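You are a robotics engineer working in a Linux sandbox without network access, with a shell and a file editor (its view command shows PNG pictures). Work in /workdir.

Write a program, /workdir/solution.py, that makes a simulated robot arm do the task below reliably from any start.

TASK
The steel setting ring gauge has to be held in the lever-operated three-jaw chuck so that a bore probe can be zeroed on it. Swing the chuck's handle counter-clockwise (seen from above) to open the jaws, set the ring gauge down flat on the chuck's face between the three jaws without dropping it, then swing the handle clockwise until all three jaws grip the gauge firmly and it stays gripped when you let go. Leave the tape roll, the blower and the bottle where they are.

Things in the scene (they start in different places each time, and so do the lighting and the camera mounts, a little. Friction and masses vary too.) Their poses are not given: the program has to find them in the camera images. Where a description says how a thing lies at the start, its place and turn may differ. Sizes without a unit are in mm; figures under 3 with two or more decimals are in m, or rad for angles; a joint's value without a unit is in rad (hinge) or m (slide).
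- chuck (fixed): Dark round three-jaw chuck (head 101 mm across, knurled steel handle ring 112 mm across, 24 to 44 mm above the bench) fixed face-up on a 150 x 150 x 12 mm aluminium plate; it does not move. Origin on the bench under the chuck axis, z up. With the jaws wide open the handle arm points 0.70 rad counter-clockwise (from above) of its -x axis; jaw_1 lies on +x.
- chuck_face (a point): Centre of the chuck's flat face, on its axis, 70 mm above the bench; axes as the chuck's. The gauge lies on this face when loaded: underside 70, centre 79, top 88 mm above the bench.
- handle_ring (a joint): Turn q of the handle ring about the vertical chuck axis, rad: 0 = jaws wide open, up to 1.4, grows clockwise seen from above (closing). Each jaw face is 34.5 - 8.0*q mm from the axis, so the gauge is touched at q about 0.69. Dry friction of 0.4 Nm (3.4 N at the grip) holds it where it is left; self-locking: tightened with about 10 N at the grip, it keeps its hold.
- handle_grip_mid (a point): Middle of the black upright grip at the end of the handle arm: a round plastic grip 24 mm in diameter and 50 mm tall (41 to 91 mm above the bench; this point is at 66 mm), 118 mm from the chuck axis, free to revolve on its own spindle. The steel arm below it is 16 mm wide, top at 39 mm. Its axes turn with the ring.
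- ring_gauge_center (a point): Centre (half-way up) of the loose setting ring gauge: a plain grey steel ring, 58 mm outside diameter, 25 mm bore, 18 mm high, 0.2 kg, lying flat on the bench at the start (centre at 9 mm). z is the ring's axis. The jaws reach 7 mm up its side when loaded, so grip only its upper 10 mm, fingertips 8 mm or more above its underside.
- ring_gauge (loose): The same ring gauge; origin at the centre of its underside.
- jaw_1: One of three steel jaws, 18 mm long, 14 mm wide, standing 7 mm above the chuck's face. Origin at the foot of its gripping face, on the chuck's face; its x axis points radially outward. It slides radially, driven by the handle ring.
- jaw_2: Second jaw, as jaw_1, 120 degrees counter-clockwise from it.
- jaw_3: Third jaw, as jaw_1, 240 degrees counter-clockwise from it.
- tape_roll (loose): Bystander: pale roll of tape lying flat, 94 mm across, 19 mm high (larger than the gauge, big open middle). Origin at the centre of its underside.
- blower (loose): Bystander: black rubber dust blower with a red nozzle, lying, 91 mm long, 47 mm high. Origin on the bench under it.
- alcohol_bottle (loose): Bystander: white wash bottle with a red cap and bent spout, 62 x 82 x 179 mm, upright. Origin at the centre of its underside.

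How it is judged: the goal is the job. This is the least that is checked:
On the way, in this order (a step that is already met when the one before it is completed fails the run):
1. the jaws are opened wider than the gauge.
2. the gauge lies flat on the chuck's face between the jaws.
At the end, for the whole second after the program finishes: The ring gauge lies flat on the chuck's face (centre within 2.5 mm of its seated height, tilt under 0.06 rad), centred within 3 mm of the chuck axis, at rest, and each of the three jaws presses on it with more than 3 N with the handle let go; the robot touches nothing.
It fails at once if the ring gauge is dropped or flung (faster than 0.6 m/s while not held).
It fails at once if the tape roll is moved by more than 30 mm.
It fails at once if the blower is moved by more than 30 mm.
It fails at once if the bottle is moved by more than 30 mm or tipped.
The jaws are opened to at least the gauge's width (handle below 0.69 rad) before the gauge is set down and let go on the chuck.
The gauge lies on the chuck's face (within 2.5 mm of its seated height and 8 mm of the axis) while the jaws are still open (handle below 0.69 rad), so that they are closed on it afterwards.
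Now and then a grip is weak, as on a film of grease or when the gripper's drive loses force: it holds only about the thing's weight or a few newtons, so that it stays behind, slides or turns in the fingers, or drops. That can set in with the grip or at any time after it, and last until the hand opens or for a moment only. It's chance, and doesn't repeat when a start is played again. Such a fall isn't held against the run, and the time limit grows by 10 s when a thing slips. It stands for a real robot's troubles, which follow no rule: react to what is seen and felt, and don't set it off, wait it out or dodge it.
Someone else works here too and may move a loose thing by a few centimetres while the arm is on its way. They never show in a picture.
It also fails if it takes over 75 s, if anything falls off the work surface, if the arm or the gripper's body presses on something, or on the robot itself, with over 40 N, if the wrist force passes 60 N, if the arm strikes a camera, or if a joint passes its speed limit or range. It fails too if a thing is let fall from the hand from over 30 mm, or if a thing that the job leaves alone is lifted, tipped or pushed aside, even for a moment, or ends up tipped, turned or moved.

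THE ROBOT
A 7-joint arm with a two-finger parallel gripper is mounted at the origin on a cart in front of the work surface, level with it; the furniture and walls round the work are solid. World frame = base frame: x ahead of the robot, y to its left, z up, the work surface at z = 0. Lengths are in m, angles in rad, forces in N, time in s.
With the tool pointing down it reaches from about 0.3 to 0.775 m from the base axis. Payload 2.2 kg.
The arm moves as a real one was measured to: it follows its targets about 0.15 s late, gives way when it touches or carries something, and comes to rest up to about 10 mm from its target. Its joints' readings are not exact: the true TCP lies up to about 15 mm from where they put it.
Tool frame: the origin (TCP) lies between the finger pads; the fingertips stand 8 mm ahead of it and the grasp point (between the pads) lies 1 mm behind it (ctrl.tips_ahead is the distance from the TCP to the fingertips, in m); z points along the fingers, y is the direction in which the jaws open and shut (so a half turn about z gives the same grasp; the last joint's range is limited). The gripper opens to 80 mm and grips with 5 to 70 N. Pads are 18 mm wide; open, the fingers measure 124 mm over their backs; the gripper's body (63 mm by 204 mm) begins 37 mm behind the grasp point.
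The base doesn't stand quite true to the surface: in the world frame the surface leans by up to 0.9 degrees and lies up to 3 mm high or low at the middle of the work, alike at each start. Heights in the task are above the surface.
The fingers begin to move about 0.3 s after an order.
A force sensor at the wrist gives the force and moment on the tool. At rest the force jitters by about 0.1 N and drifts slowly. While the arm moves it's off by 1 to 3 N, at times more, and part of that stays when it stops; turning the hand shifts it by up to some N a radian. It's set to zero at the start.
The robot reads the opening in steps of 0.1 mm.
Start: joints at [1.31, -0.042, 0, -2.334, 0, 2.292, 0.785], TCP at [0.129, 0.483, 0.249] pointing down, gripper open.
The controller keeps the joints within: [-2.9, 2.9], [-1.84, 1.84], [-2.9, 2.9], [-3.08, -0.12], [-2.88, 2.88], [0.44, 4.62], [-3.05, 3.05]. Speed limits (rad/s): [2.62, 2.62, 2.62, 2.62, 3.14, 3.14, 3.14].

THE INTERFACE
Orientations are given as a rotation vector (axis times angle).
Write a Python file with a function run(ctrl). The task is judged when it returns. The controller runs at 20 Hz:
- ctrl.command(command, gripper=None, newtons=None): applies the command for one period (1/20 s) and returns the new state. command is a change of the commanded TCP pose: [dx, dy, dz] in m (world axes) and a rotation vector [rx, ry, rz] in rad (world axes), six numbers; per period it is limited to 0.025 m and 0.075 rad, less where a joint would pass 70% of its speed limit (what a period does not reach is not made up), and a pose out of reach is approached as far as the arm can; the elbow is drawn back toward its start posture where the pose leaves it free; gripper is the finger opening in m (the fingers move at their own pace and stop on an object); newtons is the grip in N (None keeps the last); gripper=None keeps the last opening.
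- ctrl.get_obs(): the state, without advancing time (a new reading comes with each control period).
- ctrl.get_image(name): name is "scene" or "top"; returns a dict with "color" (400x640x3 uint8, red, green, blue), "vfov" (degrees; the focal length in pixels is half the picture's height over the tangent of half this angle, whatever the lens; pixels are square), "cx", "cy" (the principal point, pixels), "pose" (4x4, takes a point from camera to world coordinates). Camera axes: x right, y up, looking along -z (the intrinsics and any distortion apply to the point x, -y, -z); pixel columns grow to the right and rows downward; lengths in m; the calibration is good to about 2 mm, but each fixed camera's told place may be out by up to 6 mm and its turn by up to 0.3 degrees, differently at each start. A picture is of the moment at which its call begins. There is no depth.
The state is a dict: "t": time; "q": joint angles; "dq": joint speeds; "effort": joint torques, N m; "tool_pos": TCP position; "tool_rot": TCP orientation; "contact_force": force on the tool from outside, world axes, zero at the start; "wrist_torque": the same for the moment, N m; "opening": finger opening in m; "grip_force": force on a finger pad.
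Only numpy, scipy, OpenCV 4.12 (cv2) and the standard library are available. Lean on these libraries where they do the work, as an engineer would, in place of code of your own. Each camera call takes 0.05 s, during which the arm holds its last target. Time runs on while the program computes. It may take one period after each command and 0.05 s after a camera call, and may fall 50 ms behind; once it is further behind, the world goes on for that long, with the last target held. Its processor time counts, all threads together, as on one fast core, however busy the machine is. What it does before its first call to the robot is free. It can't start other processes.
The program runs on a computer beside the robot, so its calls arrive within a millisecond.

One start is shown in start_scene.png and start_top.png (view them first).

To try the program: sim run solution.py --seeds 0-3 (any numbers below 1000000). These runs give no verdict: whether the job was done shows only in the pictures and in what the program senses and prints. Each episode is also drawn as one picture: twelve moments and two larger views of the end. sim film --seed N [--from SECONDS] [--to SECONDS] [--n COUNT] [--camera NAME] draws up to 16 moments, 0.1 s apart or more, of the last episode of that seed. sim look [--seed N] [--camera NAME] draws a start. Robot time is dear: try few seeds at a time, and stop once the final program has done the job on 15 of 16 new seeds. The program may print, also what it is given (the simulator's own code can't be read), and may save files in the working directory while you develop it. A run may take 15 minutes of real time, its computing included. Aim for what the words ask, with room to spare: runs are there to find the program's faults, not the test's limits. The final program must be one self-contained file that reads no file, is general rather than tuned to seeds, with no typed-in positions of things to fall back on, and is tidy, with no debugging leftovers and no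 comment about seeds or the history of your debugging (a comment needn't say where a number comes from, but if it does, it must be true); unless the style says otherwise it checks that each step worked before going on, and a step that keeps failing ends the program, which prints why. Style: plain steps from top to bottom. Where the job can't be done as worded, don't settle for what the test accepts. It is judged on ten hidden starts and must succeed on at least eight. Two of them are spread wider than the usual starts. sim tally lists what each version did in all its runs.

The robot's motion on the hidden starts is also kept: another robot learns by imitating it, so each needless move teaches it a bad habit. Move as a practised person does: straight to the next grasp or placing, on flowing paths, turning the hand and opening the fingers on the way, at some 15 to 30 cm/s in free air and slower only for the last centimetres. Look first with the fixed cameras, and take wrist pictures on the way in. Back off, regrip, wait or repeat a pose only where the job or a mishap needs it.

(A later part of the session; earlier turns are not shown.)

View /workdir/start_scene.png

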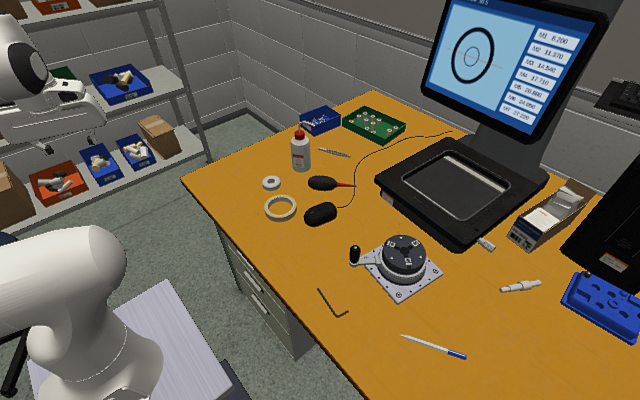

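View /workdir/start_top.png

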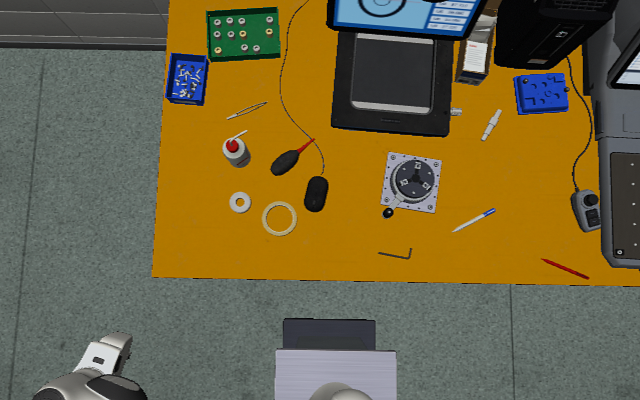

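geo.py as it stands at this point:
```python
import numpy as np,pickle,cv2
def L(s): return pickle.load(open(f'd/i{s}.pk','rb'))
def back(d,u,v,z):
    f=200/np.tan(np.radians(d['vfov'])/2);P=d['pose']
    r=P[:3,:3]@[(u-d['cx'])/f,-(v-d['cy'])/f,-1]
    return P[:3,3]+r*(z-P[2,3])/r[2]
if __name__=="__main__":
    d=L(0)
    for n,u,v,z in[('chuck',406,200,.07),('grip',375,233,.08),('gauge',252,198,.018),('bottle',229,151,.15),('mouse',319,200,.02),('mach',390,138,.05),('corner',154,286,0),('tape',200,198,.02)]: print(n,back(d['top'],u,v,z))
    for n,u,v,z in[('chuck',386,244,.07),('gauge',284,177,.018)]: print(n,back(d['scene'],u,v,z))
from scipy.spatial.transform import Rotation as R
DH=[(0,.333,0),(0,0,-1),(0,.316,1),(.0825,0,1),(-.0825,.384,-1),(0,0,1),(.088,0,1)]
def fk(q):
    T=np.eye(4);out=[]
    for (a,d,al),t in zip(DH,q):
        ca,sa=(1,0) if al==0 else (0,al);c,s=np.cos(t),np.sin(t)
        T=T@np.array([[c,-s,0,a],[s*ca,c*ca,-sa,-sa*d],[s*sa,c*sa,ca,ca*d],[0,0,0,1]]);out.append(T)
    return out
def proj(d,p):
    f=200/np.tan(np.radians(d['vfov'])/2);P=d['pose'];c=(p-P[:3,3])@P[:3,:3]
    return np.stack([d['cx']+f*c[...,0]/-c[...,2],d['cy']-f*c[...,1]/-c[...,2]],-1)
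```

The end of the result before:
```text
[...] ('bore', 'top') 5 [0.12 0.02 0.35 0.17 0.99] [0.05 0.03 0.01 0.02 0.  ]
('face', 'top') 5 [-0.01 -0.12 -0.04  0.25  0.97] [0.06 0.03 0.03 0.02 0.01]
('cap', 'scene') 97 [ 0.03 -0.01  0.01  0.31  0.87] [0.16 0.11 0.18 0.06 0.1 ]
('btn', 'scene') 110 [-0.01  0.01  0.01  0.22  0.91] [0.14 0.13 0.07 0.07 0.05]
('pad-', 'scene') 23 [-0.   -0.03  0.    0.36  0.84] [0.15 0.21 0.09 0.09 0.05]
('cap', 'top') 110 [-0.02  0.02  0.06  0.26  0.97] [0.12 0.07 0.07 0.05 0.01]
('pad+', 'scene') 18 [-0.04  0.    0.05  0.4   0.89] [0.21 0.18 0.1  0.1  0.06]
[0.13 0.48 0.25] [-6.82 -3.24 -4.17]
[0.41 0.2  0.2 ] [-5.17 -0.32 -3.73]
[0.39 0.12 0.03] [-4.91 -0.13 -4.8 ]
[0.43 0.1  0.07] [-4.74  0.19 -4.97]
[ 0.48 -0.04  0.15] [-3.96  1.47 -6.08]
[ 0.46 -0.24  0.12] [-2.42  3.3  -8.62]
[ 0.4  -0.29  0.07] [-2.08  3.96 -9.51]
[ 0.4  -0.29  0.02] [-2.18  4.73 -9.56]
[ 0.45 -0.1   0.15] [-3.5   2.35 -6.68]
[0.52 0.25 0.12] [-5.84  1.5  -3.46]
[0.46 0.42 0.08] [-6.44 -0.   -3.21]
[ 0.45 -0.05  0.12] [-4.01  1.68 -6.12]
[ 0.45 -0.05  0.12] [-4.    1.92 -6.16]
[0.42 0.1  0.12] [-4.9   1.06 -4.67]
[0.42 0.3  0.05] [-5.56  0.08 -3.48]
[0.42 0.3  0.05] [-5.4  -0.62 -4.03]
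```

```bash
cd /workdir; python3 - <<'E'
from geo import *
np.set_printoptions(precision=1,suppress=True,linewidth=150)
log,pics,touch=pickle.load(open('d/c0.pk','rb'))
for p,r,o in log:
    if 3.7<o['t']<5.6: print('%.2f'%o['t'],p*1e3,o['tool_pos']*1e3,o['contact_force'])
log,pics=pickle.load(open('d/e1.pk','rb'))
U=np.array([l[0] for l in log]);Y=np.array([l[2]['tool_pos'] for l in log])
Ur=np.unwrap([R.from_rotvec(l[1]).as_euler('ZYX')[0] for l in log]);Yr=np.unwrap([R.from_rotvec(l[2]['tool_rot']).as_euler('ZYX')[0] for l in log])
for a in(.2,.25,.3,.35,.4,.45,.5):
  for b in (1,.7,.5,.4):
    def f(U):
        m=n=U[0];o=[]
        for u in U: m=m+a*(u-m);n=n+b*(m-n);o.append(n)
        return np.array(o)
    print(a,b,(f(U)-Y).std(0)*1e3,round((f(Ur)-Yr).std()*1e3,1),end=' | ')
  print()
E
```

```text
3.75 [400.  120.3  30.7] [394.9 124.1  43. ] [ 0.3  0.1 -0.3]
3.80 [400.  120.   30.1] [394.6 121.8  39.2] [ 0.7 -0.6  0.2]
3.85 [400. 120.  30.] [394.3 119.8  35.9] [ 0.8 -0.6 -0.4]
3.90 [400. 120.  30.] [394.3 118.5  33.3] [ 0.4 -0.9 -1.3]
3.95 [400. 120.  30.] [394.5 117.9  31.8] [ 0.2 -0.1 -0.8]
4.00 [400. 120.  30.] [394.8 118.1  31.2] [-0.2  0.1 -0.6]
4.15 [400. 120.  29.] [395.9 119.7  31.4] [ 0.3  0.  -0. ]
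4.20 [400. 120.  28.] [396.  119.9  31.5] [0.5 0.  0.3]
4.25 [400. 120.  27.] [396.  120.1  31.5] [ 0.4 -0.1  0. ]
4.30 [400. 120.  26.] [395.9 120.2  31.4] [0.4 0.  0.2]
4.35 [400. 120.  25.] [395.8 120.3  31.2] [ 0.4 -0.2 -0.1]
4.40 [400. 120.  24.] [395.7 120.3  30.8] [-0.   0.2  0.1]
4.45 [400. 120.  23.] [395.5 120.2  30.1] [ 0.6  0.3 -0.3]
4.50 [400. 120.  22.] [395.3 120.1  29.2] [ 0.5  0.  -0.1]
4.55 [400. 120.  21.] [395.1 119.9  28.1] [ 0.7  0.4 -0.2]
4.60 [400. 120.  20.] [394.8 119.8  27. ] [ 0.6  0.2 -0.1]
4.65 [400. 120.  19.] [394.6 119.8  25.9] [ 0.5 -0.  -0.2]
4.70 [400. 120.  18.] [394.6 119.8  24.9] [ 0.  -0.4  0.1]
4.75 [400. 120.  17.] [394.6 119.8  23.8] [ 0.1 -0.5  0.4]
4.80 [400. 120.  16.] [394.6 119.8  22.8] [ 0.1 -0.2 -0.3]
4.85 [400. 120.  15.] [394.7 119.9  21.8] [ 0.4 -0.4 -0.3]
4.90 [400. 120.  14.] [394.7 119.9  20.9] [ 0.5 -0.2  0.1]
4.95 [400. 120.  13.] [394.7 119.9  19.9] [ 0.5  0.1 -0.1]
5.00 [400. 120.  12.] [394.7 119.9  18.9] [ 0.5 -0.3  0. ]
5.05 [400. 120.  11.] [394.8 119.9  17.9] [ 0.2 -0.2 -0.1]
5.10 [400. 120.  10.] [394.8 119.8  16.9] [-0.2  0.  -0.5]
5.15 [400. 120.   9.] [394.8 119.8  16. ] [-0.5 -0.3 -0.6]
5.20 [400. 120.   8.] [394.8 119.7  15. ] [ 0.2 -0.6 -0.3]
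5.25 [400. 120.   7.] [394.9 119.7  14.4] [-6.7 -2.1 12.9]
5.30 [400. 120.   7.] [394.9 119.7  14.4] [-7.  -1.4 14.2]
5.35 [400. 120.   7.] [395.  119.7  14.4] [-7.8 -1.4 16.2]
5.40 [400. 120.   7.] [395.  119.7  14.3] [-8.5 -1.4 16.7]
5.45 [400. 120.   7.] [395.  119.8  14.3] [-8.3 -1.6 17. ]
0.2 1 [3.7 6.  2.9] 18.0 | 0.2 0.7 [4.4 7.6 2.9] 17.3 | 0.2 0.5 [5.5 9.9 3. ] 26.4 | 0.2 0.4 [ 6.6 12.1  3.2] 37.9 | 
0.25 1 [2.9 3.4 3.1] 34.8 | 0.25 0.7 [3.1 4.  2.9] 24.2 | 0.25 0.5 [3.8 5.8 2.8] 14.2 | 0.25 0.4 [4.6 7.9 2.9] 16.4 | 
0.3 1 [3.4 4.2 3.3] 51.2 | 0.3 0.7 [3.  3.2 3.1] 39.8 | 0.3 0.5 [3.  3.6 2.9] 25.3 | 0.3 0.4 [3.5 5.2 2.8] 15.2 | 
0.35 1 [4.1 5.9 3.6] 63.8 | 0.35 0.7 [3.4 4.2 3.3] 52.1 | 0.35 0.5 [2.9 3.  3. ] 36.9 | 0.35 0.4 [3.  3.6 2.9] 24.5 | 
0.4 1 [4.8 7.4 3.9] 73.4 | 0.4 0.7 [4.  5.5 3.5] 61.7 | 0.4 0.5 [3.2 3.5 3.2] 46.2 | 0.4 0.4 [2.9 2.9 3. ] 33.2 | 
0.45 1 [5.3 8.6 4.1] 81.1 | 0.45 0.7 [4.5 6.7 3.7] 69.2 | 0.45 0.5 [3.5 4.4 3.4] 53.6 | 0.45 0.4 [3.  3.  3.1] 40.3 | 
0.5 1 [5.8 9.6 4.3] 87.2 | 0.5 0.7 [4.9 7.6 3.9] 75.3 | 0.5 0.5 [3.8 5.2 3.5] 59.7 | 0.5 0.4 [3.2 3.5 3.2] 46.2 |
```

```bash
cd /workdir; cat > solution.py <<'E'
"""Open the three-jaw chuck, set the ring gauge on its face, and clamp it.

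Neither the joint readings nor the told camera poses are good enough for the 5 mm of play
between the jaws. So the outlines of the chuck, the gauge and dark marks on the robot's own hand
are fitted in both cameras, and one Kalman filter (Scene) works out from them where everything
really is. All motion is planned in the bench's frame. A hand pose is (x, y, z, yaw, pitch, roll),
with the angles zero for a hand that points straight down.
"""
import itertools
from collections import namedtuple

import cv2
import numpy as np
from scipy.ndimage import convolve1d, map_coordinates
from scipy.spatial.transform import Rotation

cv2.setNumThreads(1)

PERIOD = 0.05
TRIES = 4

GAUGE_RADIUS, GAUGE_HEIGHT = 0.029, 0.018
FACE_HEIGHT = 0.070
HANDLE_RADIUS, GRIP_WIDTH = 0.118, 0.024
HANDLE_BEARING = np.pi + 0.70           # of the handle in the chuck's frame, jaws wide open
TURN_OPEN, TURN_CLAMPED = 0.06, 0.69    # handle turns, rad

TIPS_ABOVE_UNDERSIDE = 0.010            # where the fingertips hold the gauge
HANDLE_GRASP_HEIGHT = 0.070
CLEAR_HEIGHT = 0.120                    # TCP height that clears the handle, or the jaws when loaded
HANDLE_OPENING, GAUGE_OPENING = 0.052, 0.078
SQUEEZE, TIGHTEN, BUMP = 40.0, 12.0, 14.0    # N
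FAST, MEDIUM, SLOW, CREEP = 0.27, 0.14, 0.06, 0.012    # m/s
MARGIN = 0.012                          # wanted between the hand and other things


class Setback(Exception):
    """A step did not work."""


# ---------------------------------------------------------------- geometry

X, Y, Z = np.eye(3)


def transform(position=(0, 0, 0), rotvec=(0, 0, 0)):
    """A 4x4 transform, or a stack of them."""
    position, rotvec = np.broadcast_arrays(position, rotvec)
    out = np.zeros(position.shape[:-1] + (4, 4))
    out[..., :3, :3] = Rotation.from_rotvec(np.array(rotvec, float)).as_matrix()
    out[..., :3, 3] = position
    out[..., 3, 3] = 1
    return out


def apply(frame, points):
    return points @ np.swapaxes(frame[..., :3, :3], -1, -2) + frame[..., None, :3, 3]


def box(x, y, z):
    return np.array(list(itertools.product(x, y, z)), float)


def circle(radius, z, count=32):
    angle = np.linspace(0, 2 * np.pi, count, endpoint=False)
    return np.c_[radius * np.cos(angle), radius * np.sin(angle), np.full(count, z)]


DOWN = transform(rotvec=np.pi * X)


def to_frame(pose):
    return transform(pose[:3], Rotation.from_euler("ZYX", pose[3:]).as_rotvec()) @ DOWN


def to_pose(frame):
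    return np.r_[frame[:3, 3], Rotation.from_matrix((frame @ DOWN)[:3, :3]).as_euler("ZYX")]


def at_height(pose, z):
    return np.r_[pose[:2], z, pose[3:]]


# The arm's links as Denavit-Hartenberg length, offset and twist (in quarter turns).
LINKS = [transform(length * X, twist * np.pi / 2 * X) @ transform(offset * Z)
         for length, offset, twist in [(0, .333, 0), (0, 0, -1), (0, .316, 1), (.0825, 0, 1),
                                       (-.0825, .384, -1), (0, 0, 1), (.088, 0, 1)]]
LAST_JOINT_TO_TCP = transform(.2112 * Z, -np.pi / 4 * Z)


def wrist_and_tool(joints):
    """Frames of the last joint's housing and of the TCP."""
    turns = transform(rotvec=joints.T[..., None] * Z)
    frame = np.eye(4)
    for link, turn in zip(LINKS, turns):
        wrist = frame @ link
        frame = wrist @ turn
    return wrist, frame @ LAST_JOINT_TO_TCP


# Boxes round the hand, in the tool frame.
HAND_BODY = box((-.033, .033), (-.102, .102), (-.105, -.038))
HAND_BOXES = [box((-.011, .011), (-.060, .060), (-.040, .008)), HAND_BODY,
              box((-.040, .040), (0, .090), (-.150, -.100)),
              box((-.046, .046), (-.046, .046), (-.290, -.100))]


def finger(side, opening):
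    return box((-.011, .011), side * (opening / 2 + np.array([0, .018])), (-.040, .008))


# ---------------------------------------------------------------- seeing

# Something to look for: the frame it is fixed in, the image channel in which it stands out, and
# convex shapes whose outlines show, each with +1 if it is brighter than its surround, else -1.
Part = namedtuple("Part", "frame channel shapes")

HEAD = Part("chuck", "dark", [(np.r_[circle(.0505, .046), circle(.0505, FACE_HEIGHT)], 1)])
PLATE = Part("chuck", "grey", [(box((-.075, .075), (-.075, .075), (0, .012)), 1)])
GRIP = Part("handle", "dark", [(np.r_[circle(.012, .043), circle(.012, .083), circle(.007, .090)]
                                + HANDLE_RADIUS * X, 1)])
GAUGE = Part("gauge", "pale", [(circle(GAUGE_RADIUS, .0173), 1), (circle(.013, .0173), -1)])
BOTTLE_CAP = Part("bottle", "red", [(np.r_[circle(.016, .130), circle(.016, .148)], 1)])
# The sizes of the hand's marks were fitted to pictures of the robot.
WRIST_CAP = Part("wrist", "dark", [(apply(transform((-.001, .0003, -.0731), (.016, -.193, 0)),
                                          circle(1, 0) * (.0352, .0338, 0)), 1)])
BUTTON = Part("tool", "dark", [(apply(transform((-.0004, .0583, -.1426), .32 * X),
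                                      box((-.0107, .0107), (-.0048, .0048), (0,))), 1)])


def pad(side, opening):
    across = side * (opening / 2 + np.array([-.0002, .0091]))
    return Part("tool", "dark", [(box((-.0094, .0094), across, (-.0063, .0074)), 1)])


class Picture:
    """One camera image, with the joints and the finger opening at its moment."""

    def __init__(self, camera, image, obs):
        self.camera, self.joints, self.opening = camera, obs["q"], obs["opening"]
        self.told_pose = image["pose"]
        self.focal = image["color"].shape[0] / 2 / np.tan(np.radians(image["vfov"]) / 2)
        self.centre = np.array([image["cx"], image["cy"]])
        red, green, blue = self.rgb = cv2.split(image["color"].astype(np.float32))
        self.channels = {"dark": -red, "pale": blue, "grey": blue - green, "red": red - 2 * green + blue}
        self.gradients = {}

    def project(self, view, points):
        p = apply(view, points)
        return self.centre + self.focal * p[..., :2] * (1, -1) / -p[..., 2:]

    def outline(self, view, part):
        """Points along the part's outline, and the image directions in which the channel rises."""
        points, normals = [], []
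        for shape, sign in part.shapes:
            uv = self.project(view, shape)
            first = cv2.convexHull(uv.astype(np.float32), returnPoints=False)[:, 0]
            second = np.roll(first, -1)
            side = uv[second] - uv[first]
            length = np.linalg.norm(side, axis=1)
            ends = np.cumsum(length)
            count = int(np.clip(ends[-1] / 1.5, 20, 100))
            along = (np.arange(count) + .5) * ends[-1] / count
            k = np.searchsorted(ends, along)
            share = ((ends[k] - along) / length[k])[:, None]
            points.append(share * shape[first[k]] + (1 - share) * shape[second[k]])
            normals.append(sign * side[k, ::-1] * (-1, 1) / length[k, None])
        return np.vstack(points), np.vstack(normals)

    def best_shift(self, channel, uv, normals, reach):
        """The whole-pixel shift that lays an outline best on edges, and its score up to 1."""
        if channel not in self.gradients:
            gx, gy = (cv2.Sobel(self.channels[channel], -1, *d, scale=1 / 8) for d in ((1, 0), (0, 1)))
            norm = np.sqrt(gx * gx + gy * gy + 10 ** 2)
            self.gradients[channel] = cv2.merge([gx / norm, gy / norm])
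        corner = np.floor(uv.min(0)).astype(int)
        cells = np.round(uv - corner).astype(int)
        size = cells.max(0) + 1
        kernel = np.zeros((size[1], size[0], 2), np.float32)
        np.add.at(kernel, (cells[:, 1], cells[:, 0]), normals / len(uv))
        low, high = np.maximum(corner - reach, 0), np.maximum(corner + size + reach, 0)
        window = self.gradients[channel][low[1]:high[1], low[0]:high[0]]
        if window.shape[0] < size[1] or window.shape[1] < size[0]:
            return np.zeros(2), 0.0
        _, score, _, at = cv2.minMaxLoc(cv2.matchTemplate(window, kernel, cv2.TM_CCORR))
        return low + at - corner, score

    def edge_offsets(self, channel, uv, normals):
        """Distance in pixels along each normal to the edge, and whether there is one."""
        steps = np.arange(-2.25, 2.3, .25)
        at = uv[:, None] + steps[:, None] * normals[:, None]
        profile = map_coordinates(self.channels[channel], [at[..., 1], at[..., 0]], order=1, mode="nearest")
        rise = profile[:, 4:] - profile[:, :-4]
        peak = rise.max(1)
        weight = np.maximum(rise - peak[:, None] / 2, 0) + 1e-9
        offset = weight @ steps[2:-2] / weight.sum(1)
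        return offset, (peak > 15) & (np.abs(offset) < 1.25)


# What the filter estimates, as indices into its state.
(JOINT_ERRORS, SCENE_CAMERA, TOP_CAMERA, BENCH, CHUCK_XY, CHUCK_YAW, TURN, GAUGE_XY, GAUGE_REST,
 BOTTLE_XY) = np.split(np.arange(33), np.cumsum([7, 6, 6, 3, 2, 1, 1, 2, 3]))
CAMERAS = {"scene": SCENE_CAMERA, "top": TOP_CAMERA}
MID_REACH = 0.55 * X
EVERYWHERE = 1000    # a search reach, in pixels


class Scene:
    """Kalman filter for the robot's and cameras' errors and the places of things on the bench.

    BENCH and GAUGE_REST each hold a height and the tilts about x and y.
    """

    def __init__(self):
        self.state = np.zeros(33)
        self.cov = np.zeros((33, 33))
        self.forget(JOINT_ERRORS, .01)
        self.forget(BENCH, (.002, .009, .009))
        for camera in CAMERAS.values():
            self.forget(camera, np.repeat((.003, .003), 3))
        for place in (CHUCK_XY, GAUGE_XY, BOTTLE_XY):
            self.state[place] = MID_REACH[:2]

    def forget(self, indices, sigma):
        self.cov[indices] = self.cov[:, indices] = 0
        self.cov[indices, indices] = np.square(sigma)

    def frame(self, name, joints=None, state=None):
        """A named frame in the bench's frame, for the state or a stack of states."""
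        s = self.state if state is None else state
        flat = np.array([X, Y])
        if name == "base":
            tilt = transform(MID_REACH + s[..., BENCH[:1]] * Z, s[..., BENCH[1:]] @ flat)
            return transform(MID_REACH) @ np.linalg.inv(tilt)
        if name in ("wrist", "tool"):
            wrist, tool = wrist_and_tool(joints + s[..., JOINT_ERRORS])
            return self.frame("base", state=s) @ (wrist if name == "wrist" else tool)
        if name == "gauge":
            return transform(s[..., GAUGE_XY] @ flat + s[..., GAUGE_REST[:1]] * Z, s[..., GAUGE_REST[1:]] @ flat)
        if name == "bottle":
            return transform(s[..., BOTTLE_XY] @ flat)
        yaw = s[..., CHUCK_YAW] + (HANDLE_BEARING - s[..., TURN] if name == "handle" else 0)
        return transform(s[..., CHUCK_XY] @ flat, yaw * Z)

    def camera(self, picture, state=None):
        s = self.state if state is None else state
        error = s[..., CAMERAS[picture.camera]]
        return self.frame("base", state=s) @ picture.told_pose @ transform(error[..., :3], error[..., 3:])

    def view(self, picture, name, state=None):
        """The transform from a named frame to the picture's camera."""
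        return np.linalg.inv(self.camera(picture, state)) @ self.frame(name, picture.joints, state)

    def back_project(self, picture, uv, height):
        camera = self.camera(picture)
        rays = np.c_[(uv - picture.centre) * (1, -1) / picture.focal, -np.ones(len(uv))] @ camera[:3, :3].T
        return camera[:3, 3] + rays * ((height - camera[2, 3]) / rays[:, 2])[:, None]

    def visible_outline(self, picture, part, covers=()):
        """The part's outline, less what the given boxes on the hand hide; None if that is most of it."""
        view = self.view(picture, part.frame)
        points, normals = picture.outline(view, part)
        uv = picture.project(view, points)
        seen = np.ones(len(uv), bool)
        for cover in covers:
            hull = cv2.convexHull(picture.project(self.view(picture, "tool"), cover).astype(np.float32))
            seen &= [cv2.pointPolygonTest(hull, tuple(p), True) < -.5 for p in uv]
        return (points[seen], uv[seen], normals[seen]) if seen.mean() > .65 else None

    def search(self, picture, part, place, reach, least_score=.8, covers=()):
        """Put the part's horizontal place where its outline matches best. False if it isn't seen."""
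        outline = self.visible_outline(picture, part, covers)
        if outline is None:
            return False
        points, uv, normals = outline
        shift, score = picture.best_shift(part.channel, uv, normals, reach)
        if score < least_score:
            return False
        middle = apply(self.frame(part.frame), points).mean(0)
        was, now = self.back_project(picture, uv.mean(0) + np.array([0 * shift, shift]), middle[2])
        self.state[place] += (now - was)[:2]
        self.forget(place, .005)
        return True

    def scan(self, picture, part, angle, values):
        """Set an angle to that of the values at which the part's outline matches best."""
        states = np.tile(self.state, (len(values), 1))
        states[:, angle] = values[:, None]
        scores = []
        for view in self.view(picture, part.frame, states):
            points, normals = picture.outline(view, part)
            scores.append(picture.best_shift(part.channel, picture.project(view, points), normals, 1)[1])
        self.state[angle] = values[np.argmax(scores)]
        self.forget(angle, .05)

    def fit(self, picture, part, least_score=.7, covers=()):
        """Update the filter from the part's edges near where they are expected. False if it isn't seen."""
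        outline = self.visible_outline(picture, part, covers)
        if outline is None:
            return False
        points, uv, normals = outline
        step = 1e-5
        nudged = picture.project(self.view(picture, part.frame, self.state + step * np.eye(33)), points)
        slopes = (nudged - uv) / step
        shift_slopes = slopes.mean(1)
        shift_cov = shift_slopes.T @ self.cov @ shift_slopes + .25 ** 2 * np.eye(2)
        reach = int(min(3 * np.sqrt(shift_cov.diagonal().max()) + 1, 40))
        shift, score = picture.best_shift(part.channel, uv, normals, reach)
        offset, found = picture.edge_offsets(part.channel, uv + shift, normals)
        if score < least_score or found.sum() < 10:
            return False
        normals = normals[found]
        miss = normals @ shift + offset[found]
        shift = np.linalg.lstsq(normals, miss, rcond=None)[0]
        if shift @ np.linalg.solve(shift_cov, shift) > 4 ** 2:
            return False
        # Edges err singly (stray ones count less), by a common shift, and by a common swelling.
        stray = miss - normals @ shift
        noise = np.diag(.35 ** 2 + .5 * (stray - np.median(stray)) ** 2) + .15 ** 2 * normals @ normals.T + .3 ** 2
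        jacobian = np.einsum("snk,nk->ns", slopes[:, found], normals)
        gain = np.linalg.solve(jacobian @ self.cov @ jacobian.T + noise, jacobian @ self.cov).T
        self.state += gain @ miss
        self.cov -= gain @ jacobian @ self.cov
        self.cov = (self.cov + self.cov.T) / 2
        return True

    def see_hand(self, picture):
        self.fit(picture, WRIST_CAP, .8)
        if picture.camera == "scene":
            self.fit(picture, BUTTON, .8)
            eye = np.linalg.inv(self.view(picture, "tool"))[:3, 3]
            for side in (-1, 1):
                if side * eye[1] < .15 * abs(eye[0]):    # the pad is not behind its finger
                    self.fit(picture, pad(side, picture.opening), .8, [HAND_BODY])

    def see_chuck(self, top, side):
        if not self.search(top, HEAD, CHUCK_XY, EVERYWHERE, .7):
            return False
        self.scan(top, PLATE, CHUCK_YAW, np.arange(0, np.pi / 2, .05))
        self.scan(top, GRIP, TURN, np.arange(0, 2 * np.pi, .05))
        # The plate looks alike at each quarter turn: one of them puts the closed handle in its range.
        quarters = np.round((self.state[TURN] - 1.0) / (np.pi / 2)) * np.pi / 2
        self.state[TURN] -= quarters
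        self.state[CHUCK_YAW] = (self.state[CHUCK_YAW] - quarters + np.pi) % (2 * np.pi) - np.pi
        seen = self.fit(top, PLATE) and self.fit(top, HEAD) and self.fit(top, GRIP, .5)
        self.fit(side, PLATE, .5)
        self.fit(side, GRIP)
        return seen

    def see_handle(self, pictures):
        self.forget(TURN, .1)
        return any([self.fit(picture, GRIP, .65, [HAND_BODY]) for picture in pictures])

    def follow_gauge(self, picture, reach=25):
        """Find the gauge near its last place, at the same height. False if it isn't seen."""
        covers = [HAND_BODY, finger(-1, picture.opening), finger(1, picture.opening)]
        self.cov[GAUGE_XY, GAUGE_XY] += .0005 ** 2
        return self.fit(picture, GAUGE, .8, covers) or (
            self.search(picture, GAUGE, GAUGE_XY, reach, .85, covers) and self.fit(picture, GAUGE, .8, covers))

    def see_fallen_gauge(self, top, side):
        """Find the gauge anywhere, at whatever height and tilt it has come to rest."""
        before = self.state.copy(), self.cov.copy()
        self.state[GAUGE_REST] = (FACE_HEIGHT / 2, 0, 0)
        seen = self.search(top, GAUGE, GAUGE_XY, EVERYWHERE, .75)
        for _ in range(4):
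            self.forget(GAUGE_XY, .01)
            self.forget(GAUGE_REST, (.025, .3, .3))
            seen = seen and self.fit(top, GAUGE, .6) and self.fit(side, GAUGE, .5)
        if not seen:
            self.state, self.cov = before
            return False
        for level in (0, FACE_HEIGHT):
            if abs(self.state[GAUGE_REST[0]] - level) < .0025 and self.gauge_tilt() < .08:
                self.state[GAUGE_REST] = (level, 0, 0)
        self.forget(GAUGE_REST, 0)
        return True

    def gauge_tilt(self):
        return np.linalg.norm(self.state[GAUGE_REST[1:]])

    def gauge_off_axis(self):
        return np.linalg.norm(self.state[GAUGE_XY] - self.state[CHUCK_XY])

    def gauge_is_seated(self):
        return (abs(self.state[GAUGE_REST[0]] - FACE_HEIGHT) < .0025 and self.gauge_tilt() < .07
                and self.gauge_off_axis() < .007)

    def obstacles(self, top):
        """Points on the things that the hand has to keep clear of, the gauge excepted."""
        red, green, blue = (channel[::2, ::2] for channel in top.rgb)
        bench = (blue < .3 * red) & (green > .5 * red)
        brightness = red / np.median(red[bench])
        points = []
        # Dark things are taken to be as high as the blower, pale ones as the tape roll.
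        for mask, height in ((brightness < .42, .047), (brightness > .8, .020)):
            tops = self.back_project(top, 2.0 * np.argwhere(mask & ~bench)[:, ::-1], height)
            points.append(tops[np.linalg.norm(tops[:, :2] - self.state[GAUGE_XY], axis=1) > GAUGE_RADIUS + .01])
        points.append(apply(self.frame("chuck"), np.r_[circle(.056, .044), circle(.05, FACE_HEIGHT - MARGIN)]))
        points.append(apply(self.frame("handle"), GRIP.shapes[0][0]))
        if self.search(top, BOTTLE_CAP, BOTTLE_XY, EVERYWHERE, .6) or self.cov[BOTTLE_XY, BOTTLE_XY].any():
            # The spout may point any way.
            rings = [(.036, .02), (.036, .05), (.036, .08), (.036, .11), (.052, .16), (.052, .18)]
            points.append(apply(self.frame("bottle"), np.vstack([circle(*ring) for ring in rings])))
        return np.vstack(points)


# ---------------------------------------------------------------- planning

def clearance(poses, obstacles):
    """Least distance from the hand, at any of the poses, to the obstacle points; negative inside."""
    least = 1.0
    for pose in poses:
        near = obstacles[np.abs(obstacles[:, :2] - pose[:2]).max(1) < .13]
        local = apply(np.linalg.inv(to_frame(pose)), near)
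        for corners in HAND_BOXES:
            beyond = np.maximum(corners.min(0) - local, local - corners.max(0))
            distance = np.linalg.norm(np.maximum(beyond, 0), axis=1) + np.minimum(beyond.max(1), 0)
            least = distance.min(initial=least)
    return least


def first_clear(options, room):
    """The first option with room to spare, or else the roomiest."""
    tried = []
    for option in options:
        tried.append((room(option), option))
        if tried[-1][0] >= MARGIN:
            break
    return max(tried, key=lambda entry: entry[0])[1]


def route(start, end, obstacles):
    """Legs from start to end: straight, or bowed sideways where something stands in the way."""
    along = end[:2] - start[:2]
    sideways = np.r_[-along[1], along[0], 0, 0, 0, 0] / (np.linalg.norm(along) + 1e-9)
    vias = [start + share * (end - start) + bow * sideways
            for bow in (0, .04, -.04, .08, -.08, .12, -.12) for share in (.5, .75)]
    slack = max(MARGIN - clearance([start, end], obstacles), 0) + .001

    def room(via):
        return slack + clearance(np.r_[np.linspace(start, via, 7), np.linspace(via, end, 9)], obstacles)

    return [(first_clear(vias, room), FAST), (end, FAST)]


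def placing_yaw(scene):
    """The hand's yaw that puts both fingers between jaws and lets the scene camera see past them."""
    return (scene.state[CHUCK_YAW][0] - .35) % (np.pi / 3) + .35


def grasp_pose(gauge, yaw, lean, tips_ahead):
    """The hand's pose on the gauge's upper half. A lean about the closing axis dips a pad's corner."""
    height = TIPS_ABOVE_UNDERSIDE + tips_ahead + .009 * abs(lean)
    return to_pose(gauge @ to_frame(np.array([0, 0, height, yaw, lean, 0])))


def choose_grasp(scene, obstacles, tips_ahead):
    """Yaw and lean, as near as the neighbours allow to an upright hand already turned for placing."""
    options = sorted(itertools.product(np.arange(-1.6, 1.61, .2), (0, .12, -.12, .24, -.24)),
                     key=lambda option: abs(option[0]) + 8 * abs(option[1]))
    gauge, yaw = scene.frame("gauge"), placing_yaw(scene)

    def room(option):
        pose = grasp_pose(gauge, yaw + option[0], option[1], tips_ahead)
        return clearance([at_height(pose, pose[2] + lift) for lift in (0, .05)], obstacles)

    turn, lean = first_clear(options, room)
    return yaw + turn, lean


def handle_pose(scene, turn, outward=0.0):
    """The hand's pose on the handle's grip, with the pads square to the way it swings."""
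    yaw = scene.state[CHUCK_YAW][0] + HANDLE_BEARING - np.pi - turn
    xy = scene.state[CHUCK_XY] - (HANDLE_RADIUS + outward) * np.array([np.cos(yaw), np.sin(yaw)])
    return np.r_[xy, HANDLE_GRASP_HEIGHT, yaw, 0, 0]


# ---------------------------------------------------------------- moving

class Arm:
    """Drives the real hand, as the scene filter sees it, to a target pose."""

    LAGS = np.repeat([(.33, .25), (.55, .5)], 3, axis=1)    # two first-order lags model the response

    def __init__(self, ctrl, scene):
        self.ctrl, self.scene = ctrl, scene
        self.obs = ctrl.get_obs()
        self.commanded = to_pose(transform(self.obs["tool_pos"], self.obs["tool_rot"]))
        self.lagged = np.array([self.commanded, self.commanded])
        self.opening = GAUGE_OPENING
        self.next_look, self.cameras = 0.0, itertools.cycle(CAMERAS)
        self.rest_here()

    def pose(self):
        return to_pose(self.scene.frame("tool", self.obs["q"]))

    def rest_here(self):
        """Make the present pose the target, without changing the command."""
        self.target = self.pose()
        self.bias = self.commanded - self.target
        self.velocity = np.zeros(6)

    def observe(self, obs):
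        for _ in range(round((obs["t"] - self.obs["t"]) / PERIOD)):
            self.lagged[0] += self.LAGS[0] * (self.commanded - self.lagged[0])
            self.lagged[1] += self.LAGS[1] * (self.lagged[0] - self.lagged[1])
        self.obs = obs

    def step(self, target=None, touching=False):
        """One control period. In free air, learn the bias that friction and joint errors call for."""
        self.observe(self.ctrl.get_obs())
        if target is not None:
            self.target = target
        if not touching:
            self.bias += .22 * (self.lagged[1] - self.pose() - self.bias)
        change = self.target + self.bias - self.commanded
        change[:3] /= max(np.linalg.norm(change[:3]) / .024, 1)
        change[3:] /= max(np.linalg.norm(change[3:]) / .070, 1)
        turn = to_frame(self.commanded + change)[:3, :3] @ to_frame(self.commanded)[:3, :3].T
        self.commanded = self.commanded + change
        command = np.r_[change[:3], Rotation.from_matrix(turn).as_rotvec()]
        self.observe(self.ctrl.command(command, gripper=self.opening, newtons=SQUEEZE))

    def follow(self, legs, goal=None):
        """Run through (pose, speed) legs with rounded corners, yielding after each period.

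        goal() gives the latest estimate of the last pose, to which the path is gently shifted.
        """
        poses = np.array([self.target] + [pose for pose, _ in legs])
        durations = [max(np.linalg.norm(change[:3]) / speed, np.linalg.norm(change[3:]) / .8, 1e-3)
                     for change, (_, speed) in zip(np.diff(poses, axis=0), legs)]
        knots = np.r_[0, np.cumsum(durations)] + .2
        times = np.arange(0, knots[-1] + .25, PERIOD)
        corners = np.array([np.interp(times, knots, column) for column in poses.T]).T
        path = convolve1d(corners, np.hanning(11) / np.hanning(11).sum(), axis=0, mode="nearest")
        path += np.outer(times * np.exp(-(times / .25) ** 2), self.velocity)    # blend into a motion under way
        velocities = np.gradient(path, PERIOD, axis=0)
        unloaded, shift, k = self.obs["contact_force"], np.zeros(6), 0
        while k < len(path) - 1:
            k = min(k + 1 + (self.ctrl.get_obs()["t"] > self.sent_until() + PERIOD / 2), len(path) - 1)
            if goal is not None:
                shift += .3 * (goal() - poses[-1] - shift)
            self.velocity = velocities[k]
            self.step(path[k] + shift)
            if np.linalg.norm(self.obs["contact_force"] - unloaded) > BUMP:
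                self.rest_here()
                raise Setback("the hand bumped into something")
            yield
        self.velocity = np.zeros(6)

    def sent_until(self):
        return self.obs["t"]

    def look(self, camera):
        obs = self.ctrl.get_obs()
        return Picture(camera, self.ctrl.get_image(camera), obs)

    def glance(self, camera=None):
        """Now and then on the way, take a picture and locate the hand in it."""
        if self.obs["t"] < self.next_look:
            return None
        self.next_look = self.obs["t"] + .29
        picture = self.look(camera or next(self.cameras))
        self.scene.see_hand(picture)
        return picture

    def grasp(self, width):
        """Close the fingers. True if they hold something of this width."""
        start, self.opening = self.obs["opening"], 0.0
        for _ in range(40):
            before = self.obs
            self.step(touching=before["opening"] < start - .002)
            stopped = abs(self.obs["opening"] - before["opening"]) < .0003 and before["opening"] < start - .002
            if stopped and self.obs["grip_force"] > .7 * SQUEEZE:
                break
        return abs(self.obs["opening"] - width) < .004

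    def release(self, opening):
        self.opening = opening
        for _ in range(30):
            if self.obs["opening"] > opening - .008:
                break
            self.step(touching=True)
        self.rest_here()


# ---------------------------------------------------------------- the steps

def survey(arm, scene):
    top, side = arm.look("top"), arm.look("scene")
    if not scene.see_chuck(top, side):
        raise Setback("the chuck and its handle were not found")
    if not scene.follow_gauge(top, EVERYWHERE):
        raise Setback("the gauge was not found")
    scene.follow_gauge(side)
    scene.see_hand(side)
    arm.rest_here()


def take_handle(arm, scene, watch=lambda: None):
    """Go to the handle and grasp its grip. watch() is called on the way."""
    def goal():
        return handle_pose(scene, scene.state[TURN][0])

    arm.opening = max(HANDLE_OPENING, arm.opening * (arm.target[2] < CLEAR_HEIGHT))
    legs = [(at_height(arm.target, max(arm.target[2], CLEAR_HEIGHT)), MEDIUM),
            (at_height(goal(), CLEAR_HEIGHT + .005), FAST),
            (at_height(goal(), HANDLE_GRASP_HEIGHT + .025), MEDIUM), (goal(), SLOW * 1.5)]
    for _ in arm.follow(legs, goal):
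        if arm.target[2] > CLEAR_HEIGHT - .01:
            arm.opening = HANDLE_OPENING
        watch()
    unloaded = arm.obs["contact_force"]
    if not arm.grasp(GRIP_WIDTH):
        arm.release(HANDLE_OPENING)
        raise Setback("the fingers missed the handle")
    return unloaded


def swing_handle(arm, scene, unloaded, sense, pace):
    """Swing the grasped handle (sense +1 closes), giving way along its arm, and note where it ends.

    pace(turn, push) gives the speed in rad/s, or None to stop; push is the force along the swing.
    """
    aim, outward, speed = scene.state[TURN][0], 0.0, 0.0
    for _ in range(round(8 / PERIOD)):
        out = arm.pose()[:2] - scene.state[CHUCK_XY]
        out /= np.linalg.norm(out)
        force = (arm.obs["contact_force"] - unloaded)[:2]
        push = sense * force @ (-out[1], out[0])
        turn = (scene.state[CHUCK_YAW][0] + HANDLE_BEARING - np.arctan2(out[1], out[0]) + 2) % (2 * np.pi) - 2
        # Fingers that are forced apart let the grip trail behind the TCP.
        turn -= sense * max(arm.obs["opening"] - GRIP_WIDTH, 0) / 2 / HANDLE_RADIUS
        scene.state[TURN] = turn
        if arm.obs["opening"] < GRIP_WIDTH - .006:
            raise Setback("the handle slipped out of the fingers")
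        wanted = pace(turn, push)
        if wanted is None:
            return push
        speed = min(wanted, speed + .2)
        aim += sense * speed * PERIOD
        outward += 4e-5 * (force @ out - np.clip(force @ out, -2, 2))
        arm.step(handle_pose(scene, aim, outward), touching=True)
    raise Setback("the handle would not swing to the end")


def open_jaws(arm, scene):
    def pace(turn, push):
        if turn < TURN_OPEN + .03 or push > (10 if turn < .25 else 25):
            return None
        return np.clip(3 * (turn - TURN_OPEN), .15, 1.0)

    unloaded = take_handle(arm, scene, arm.glance)
    try:
        swing_handle(arm, scene, unloaded, -1, pace)
    except Setback:
        arm.release(HANDLE_OPENING)
        raise
    if scene.state[TURN][0] > .25:
        arm.release(HANDLE_OPENING)
        raise Setback("the handle stuck before the jaws were open")
E
```

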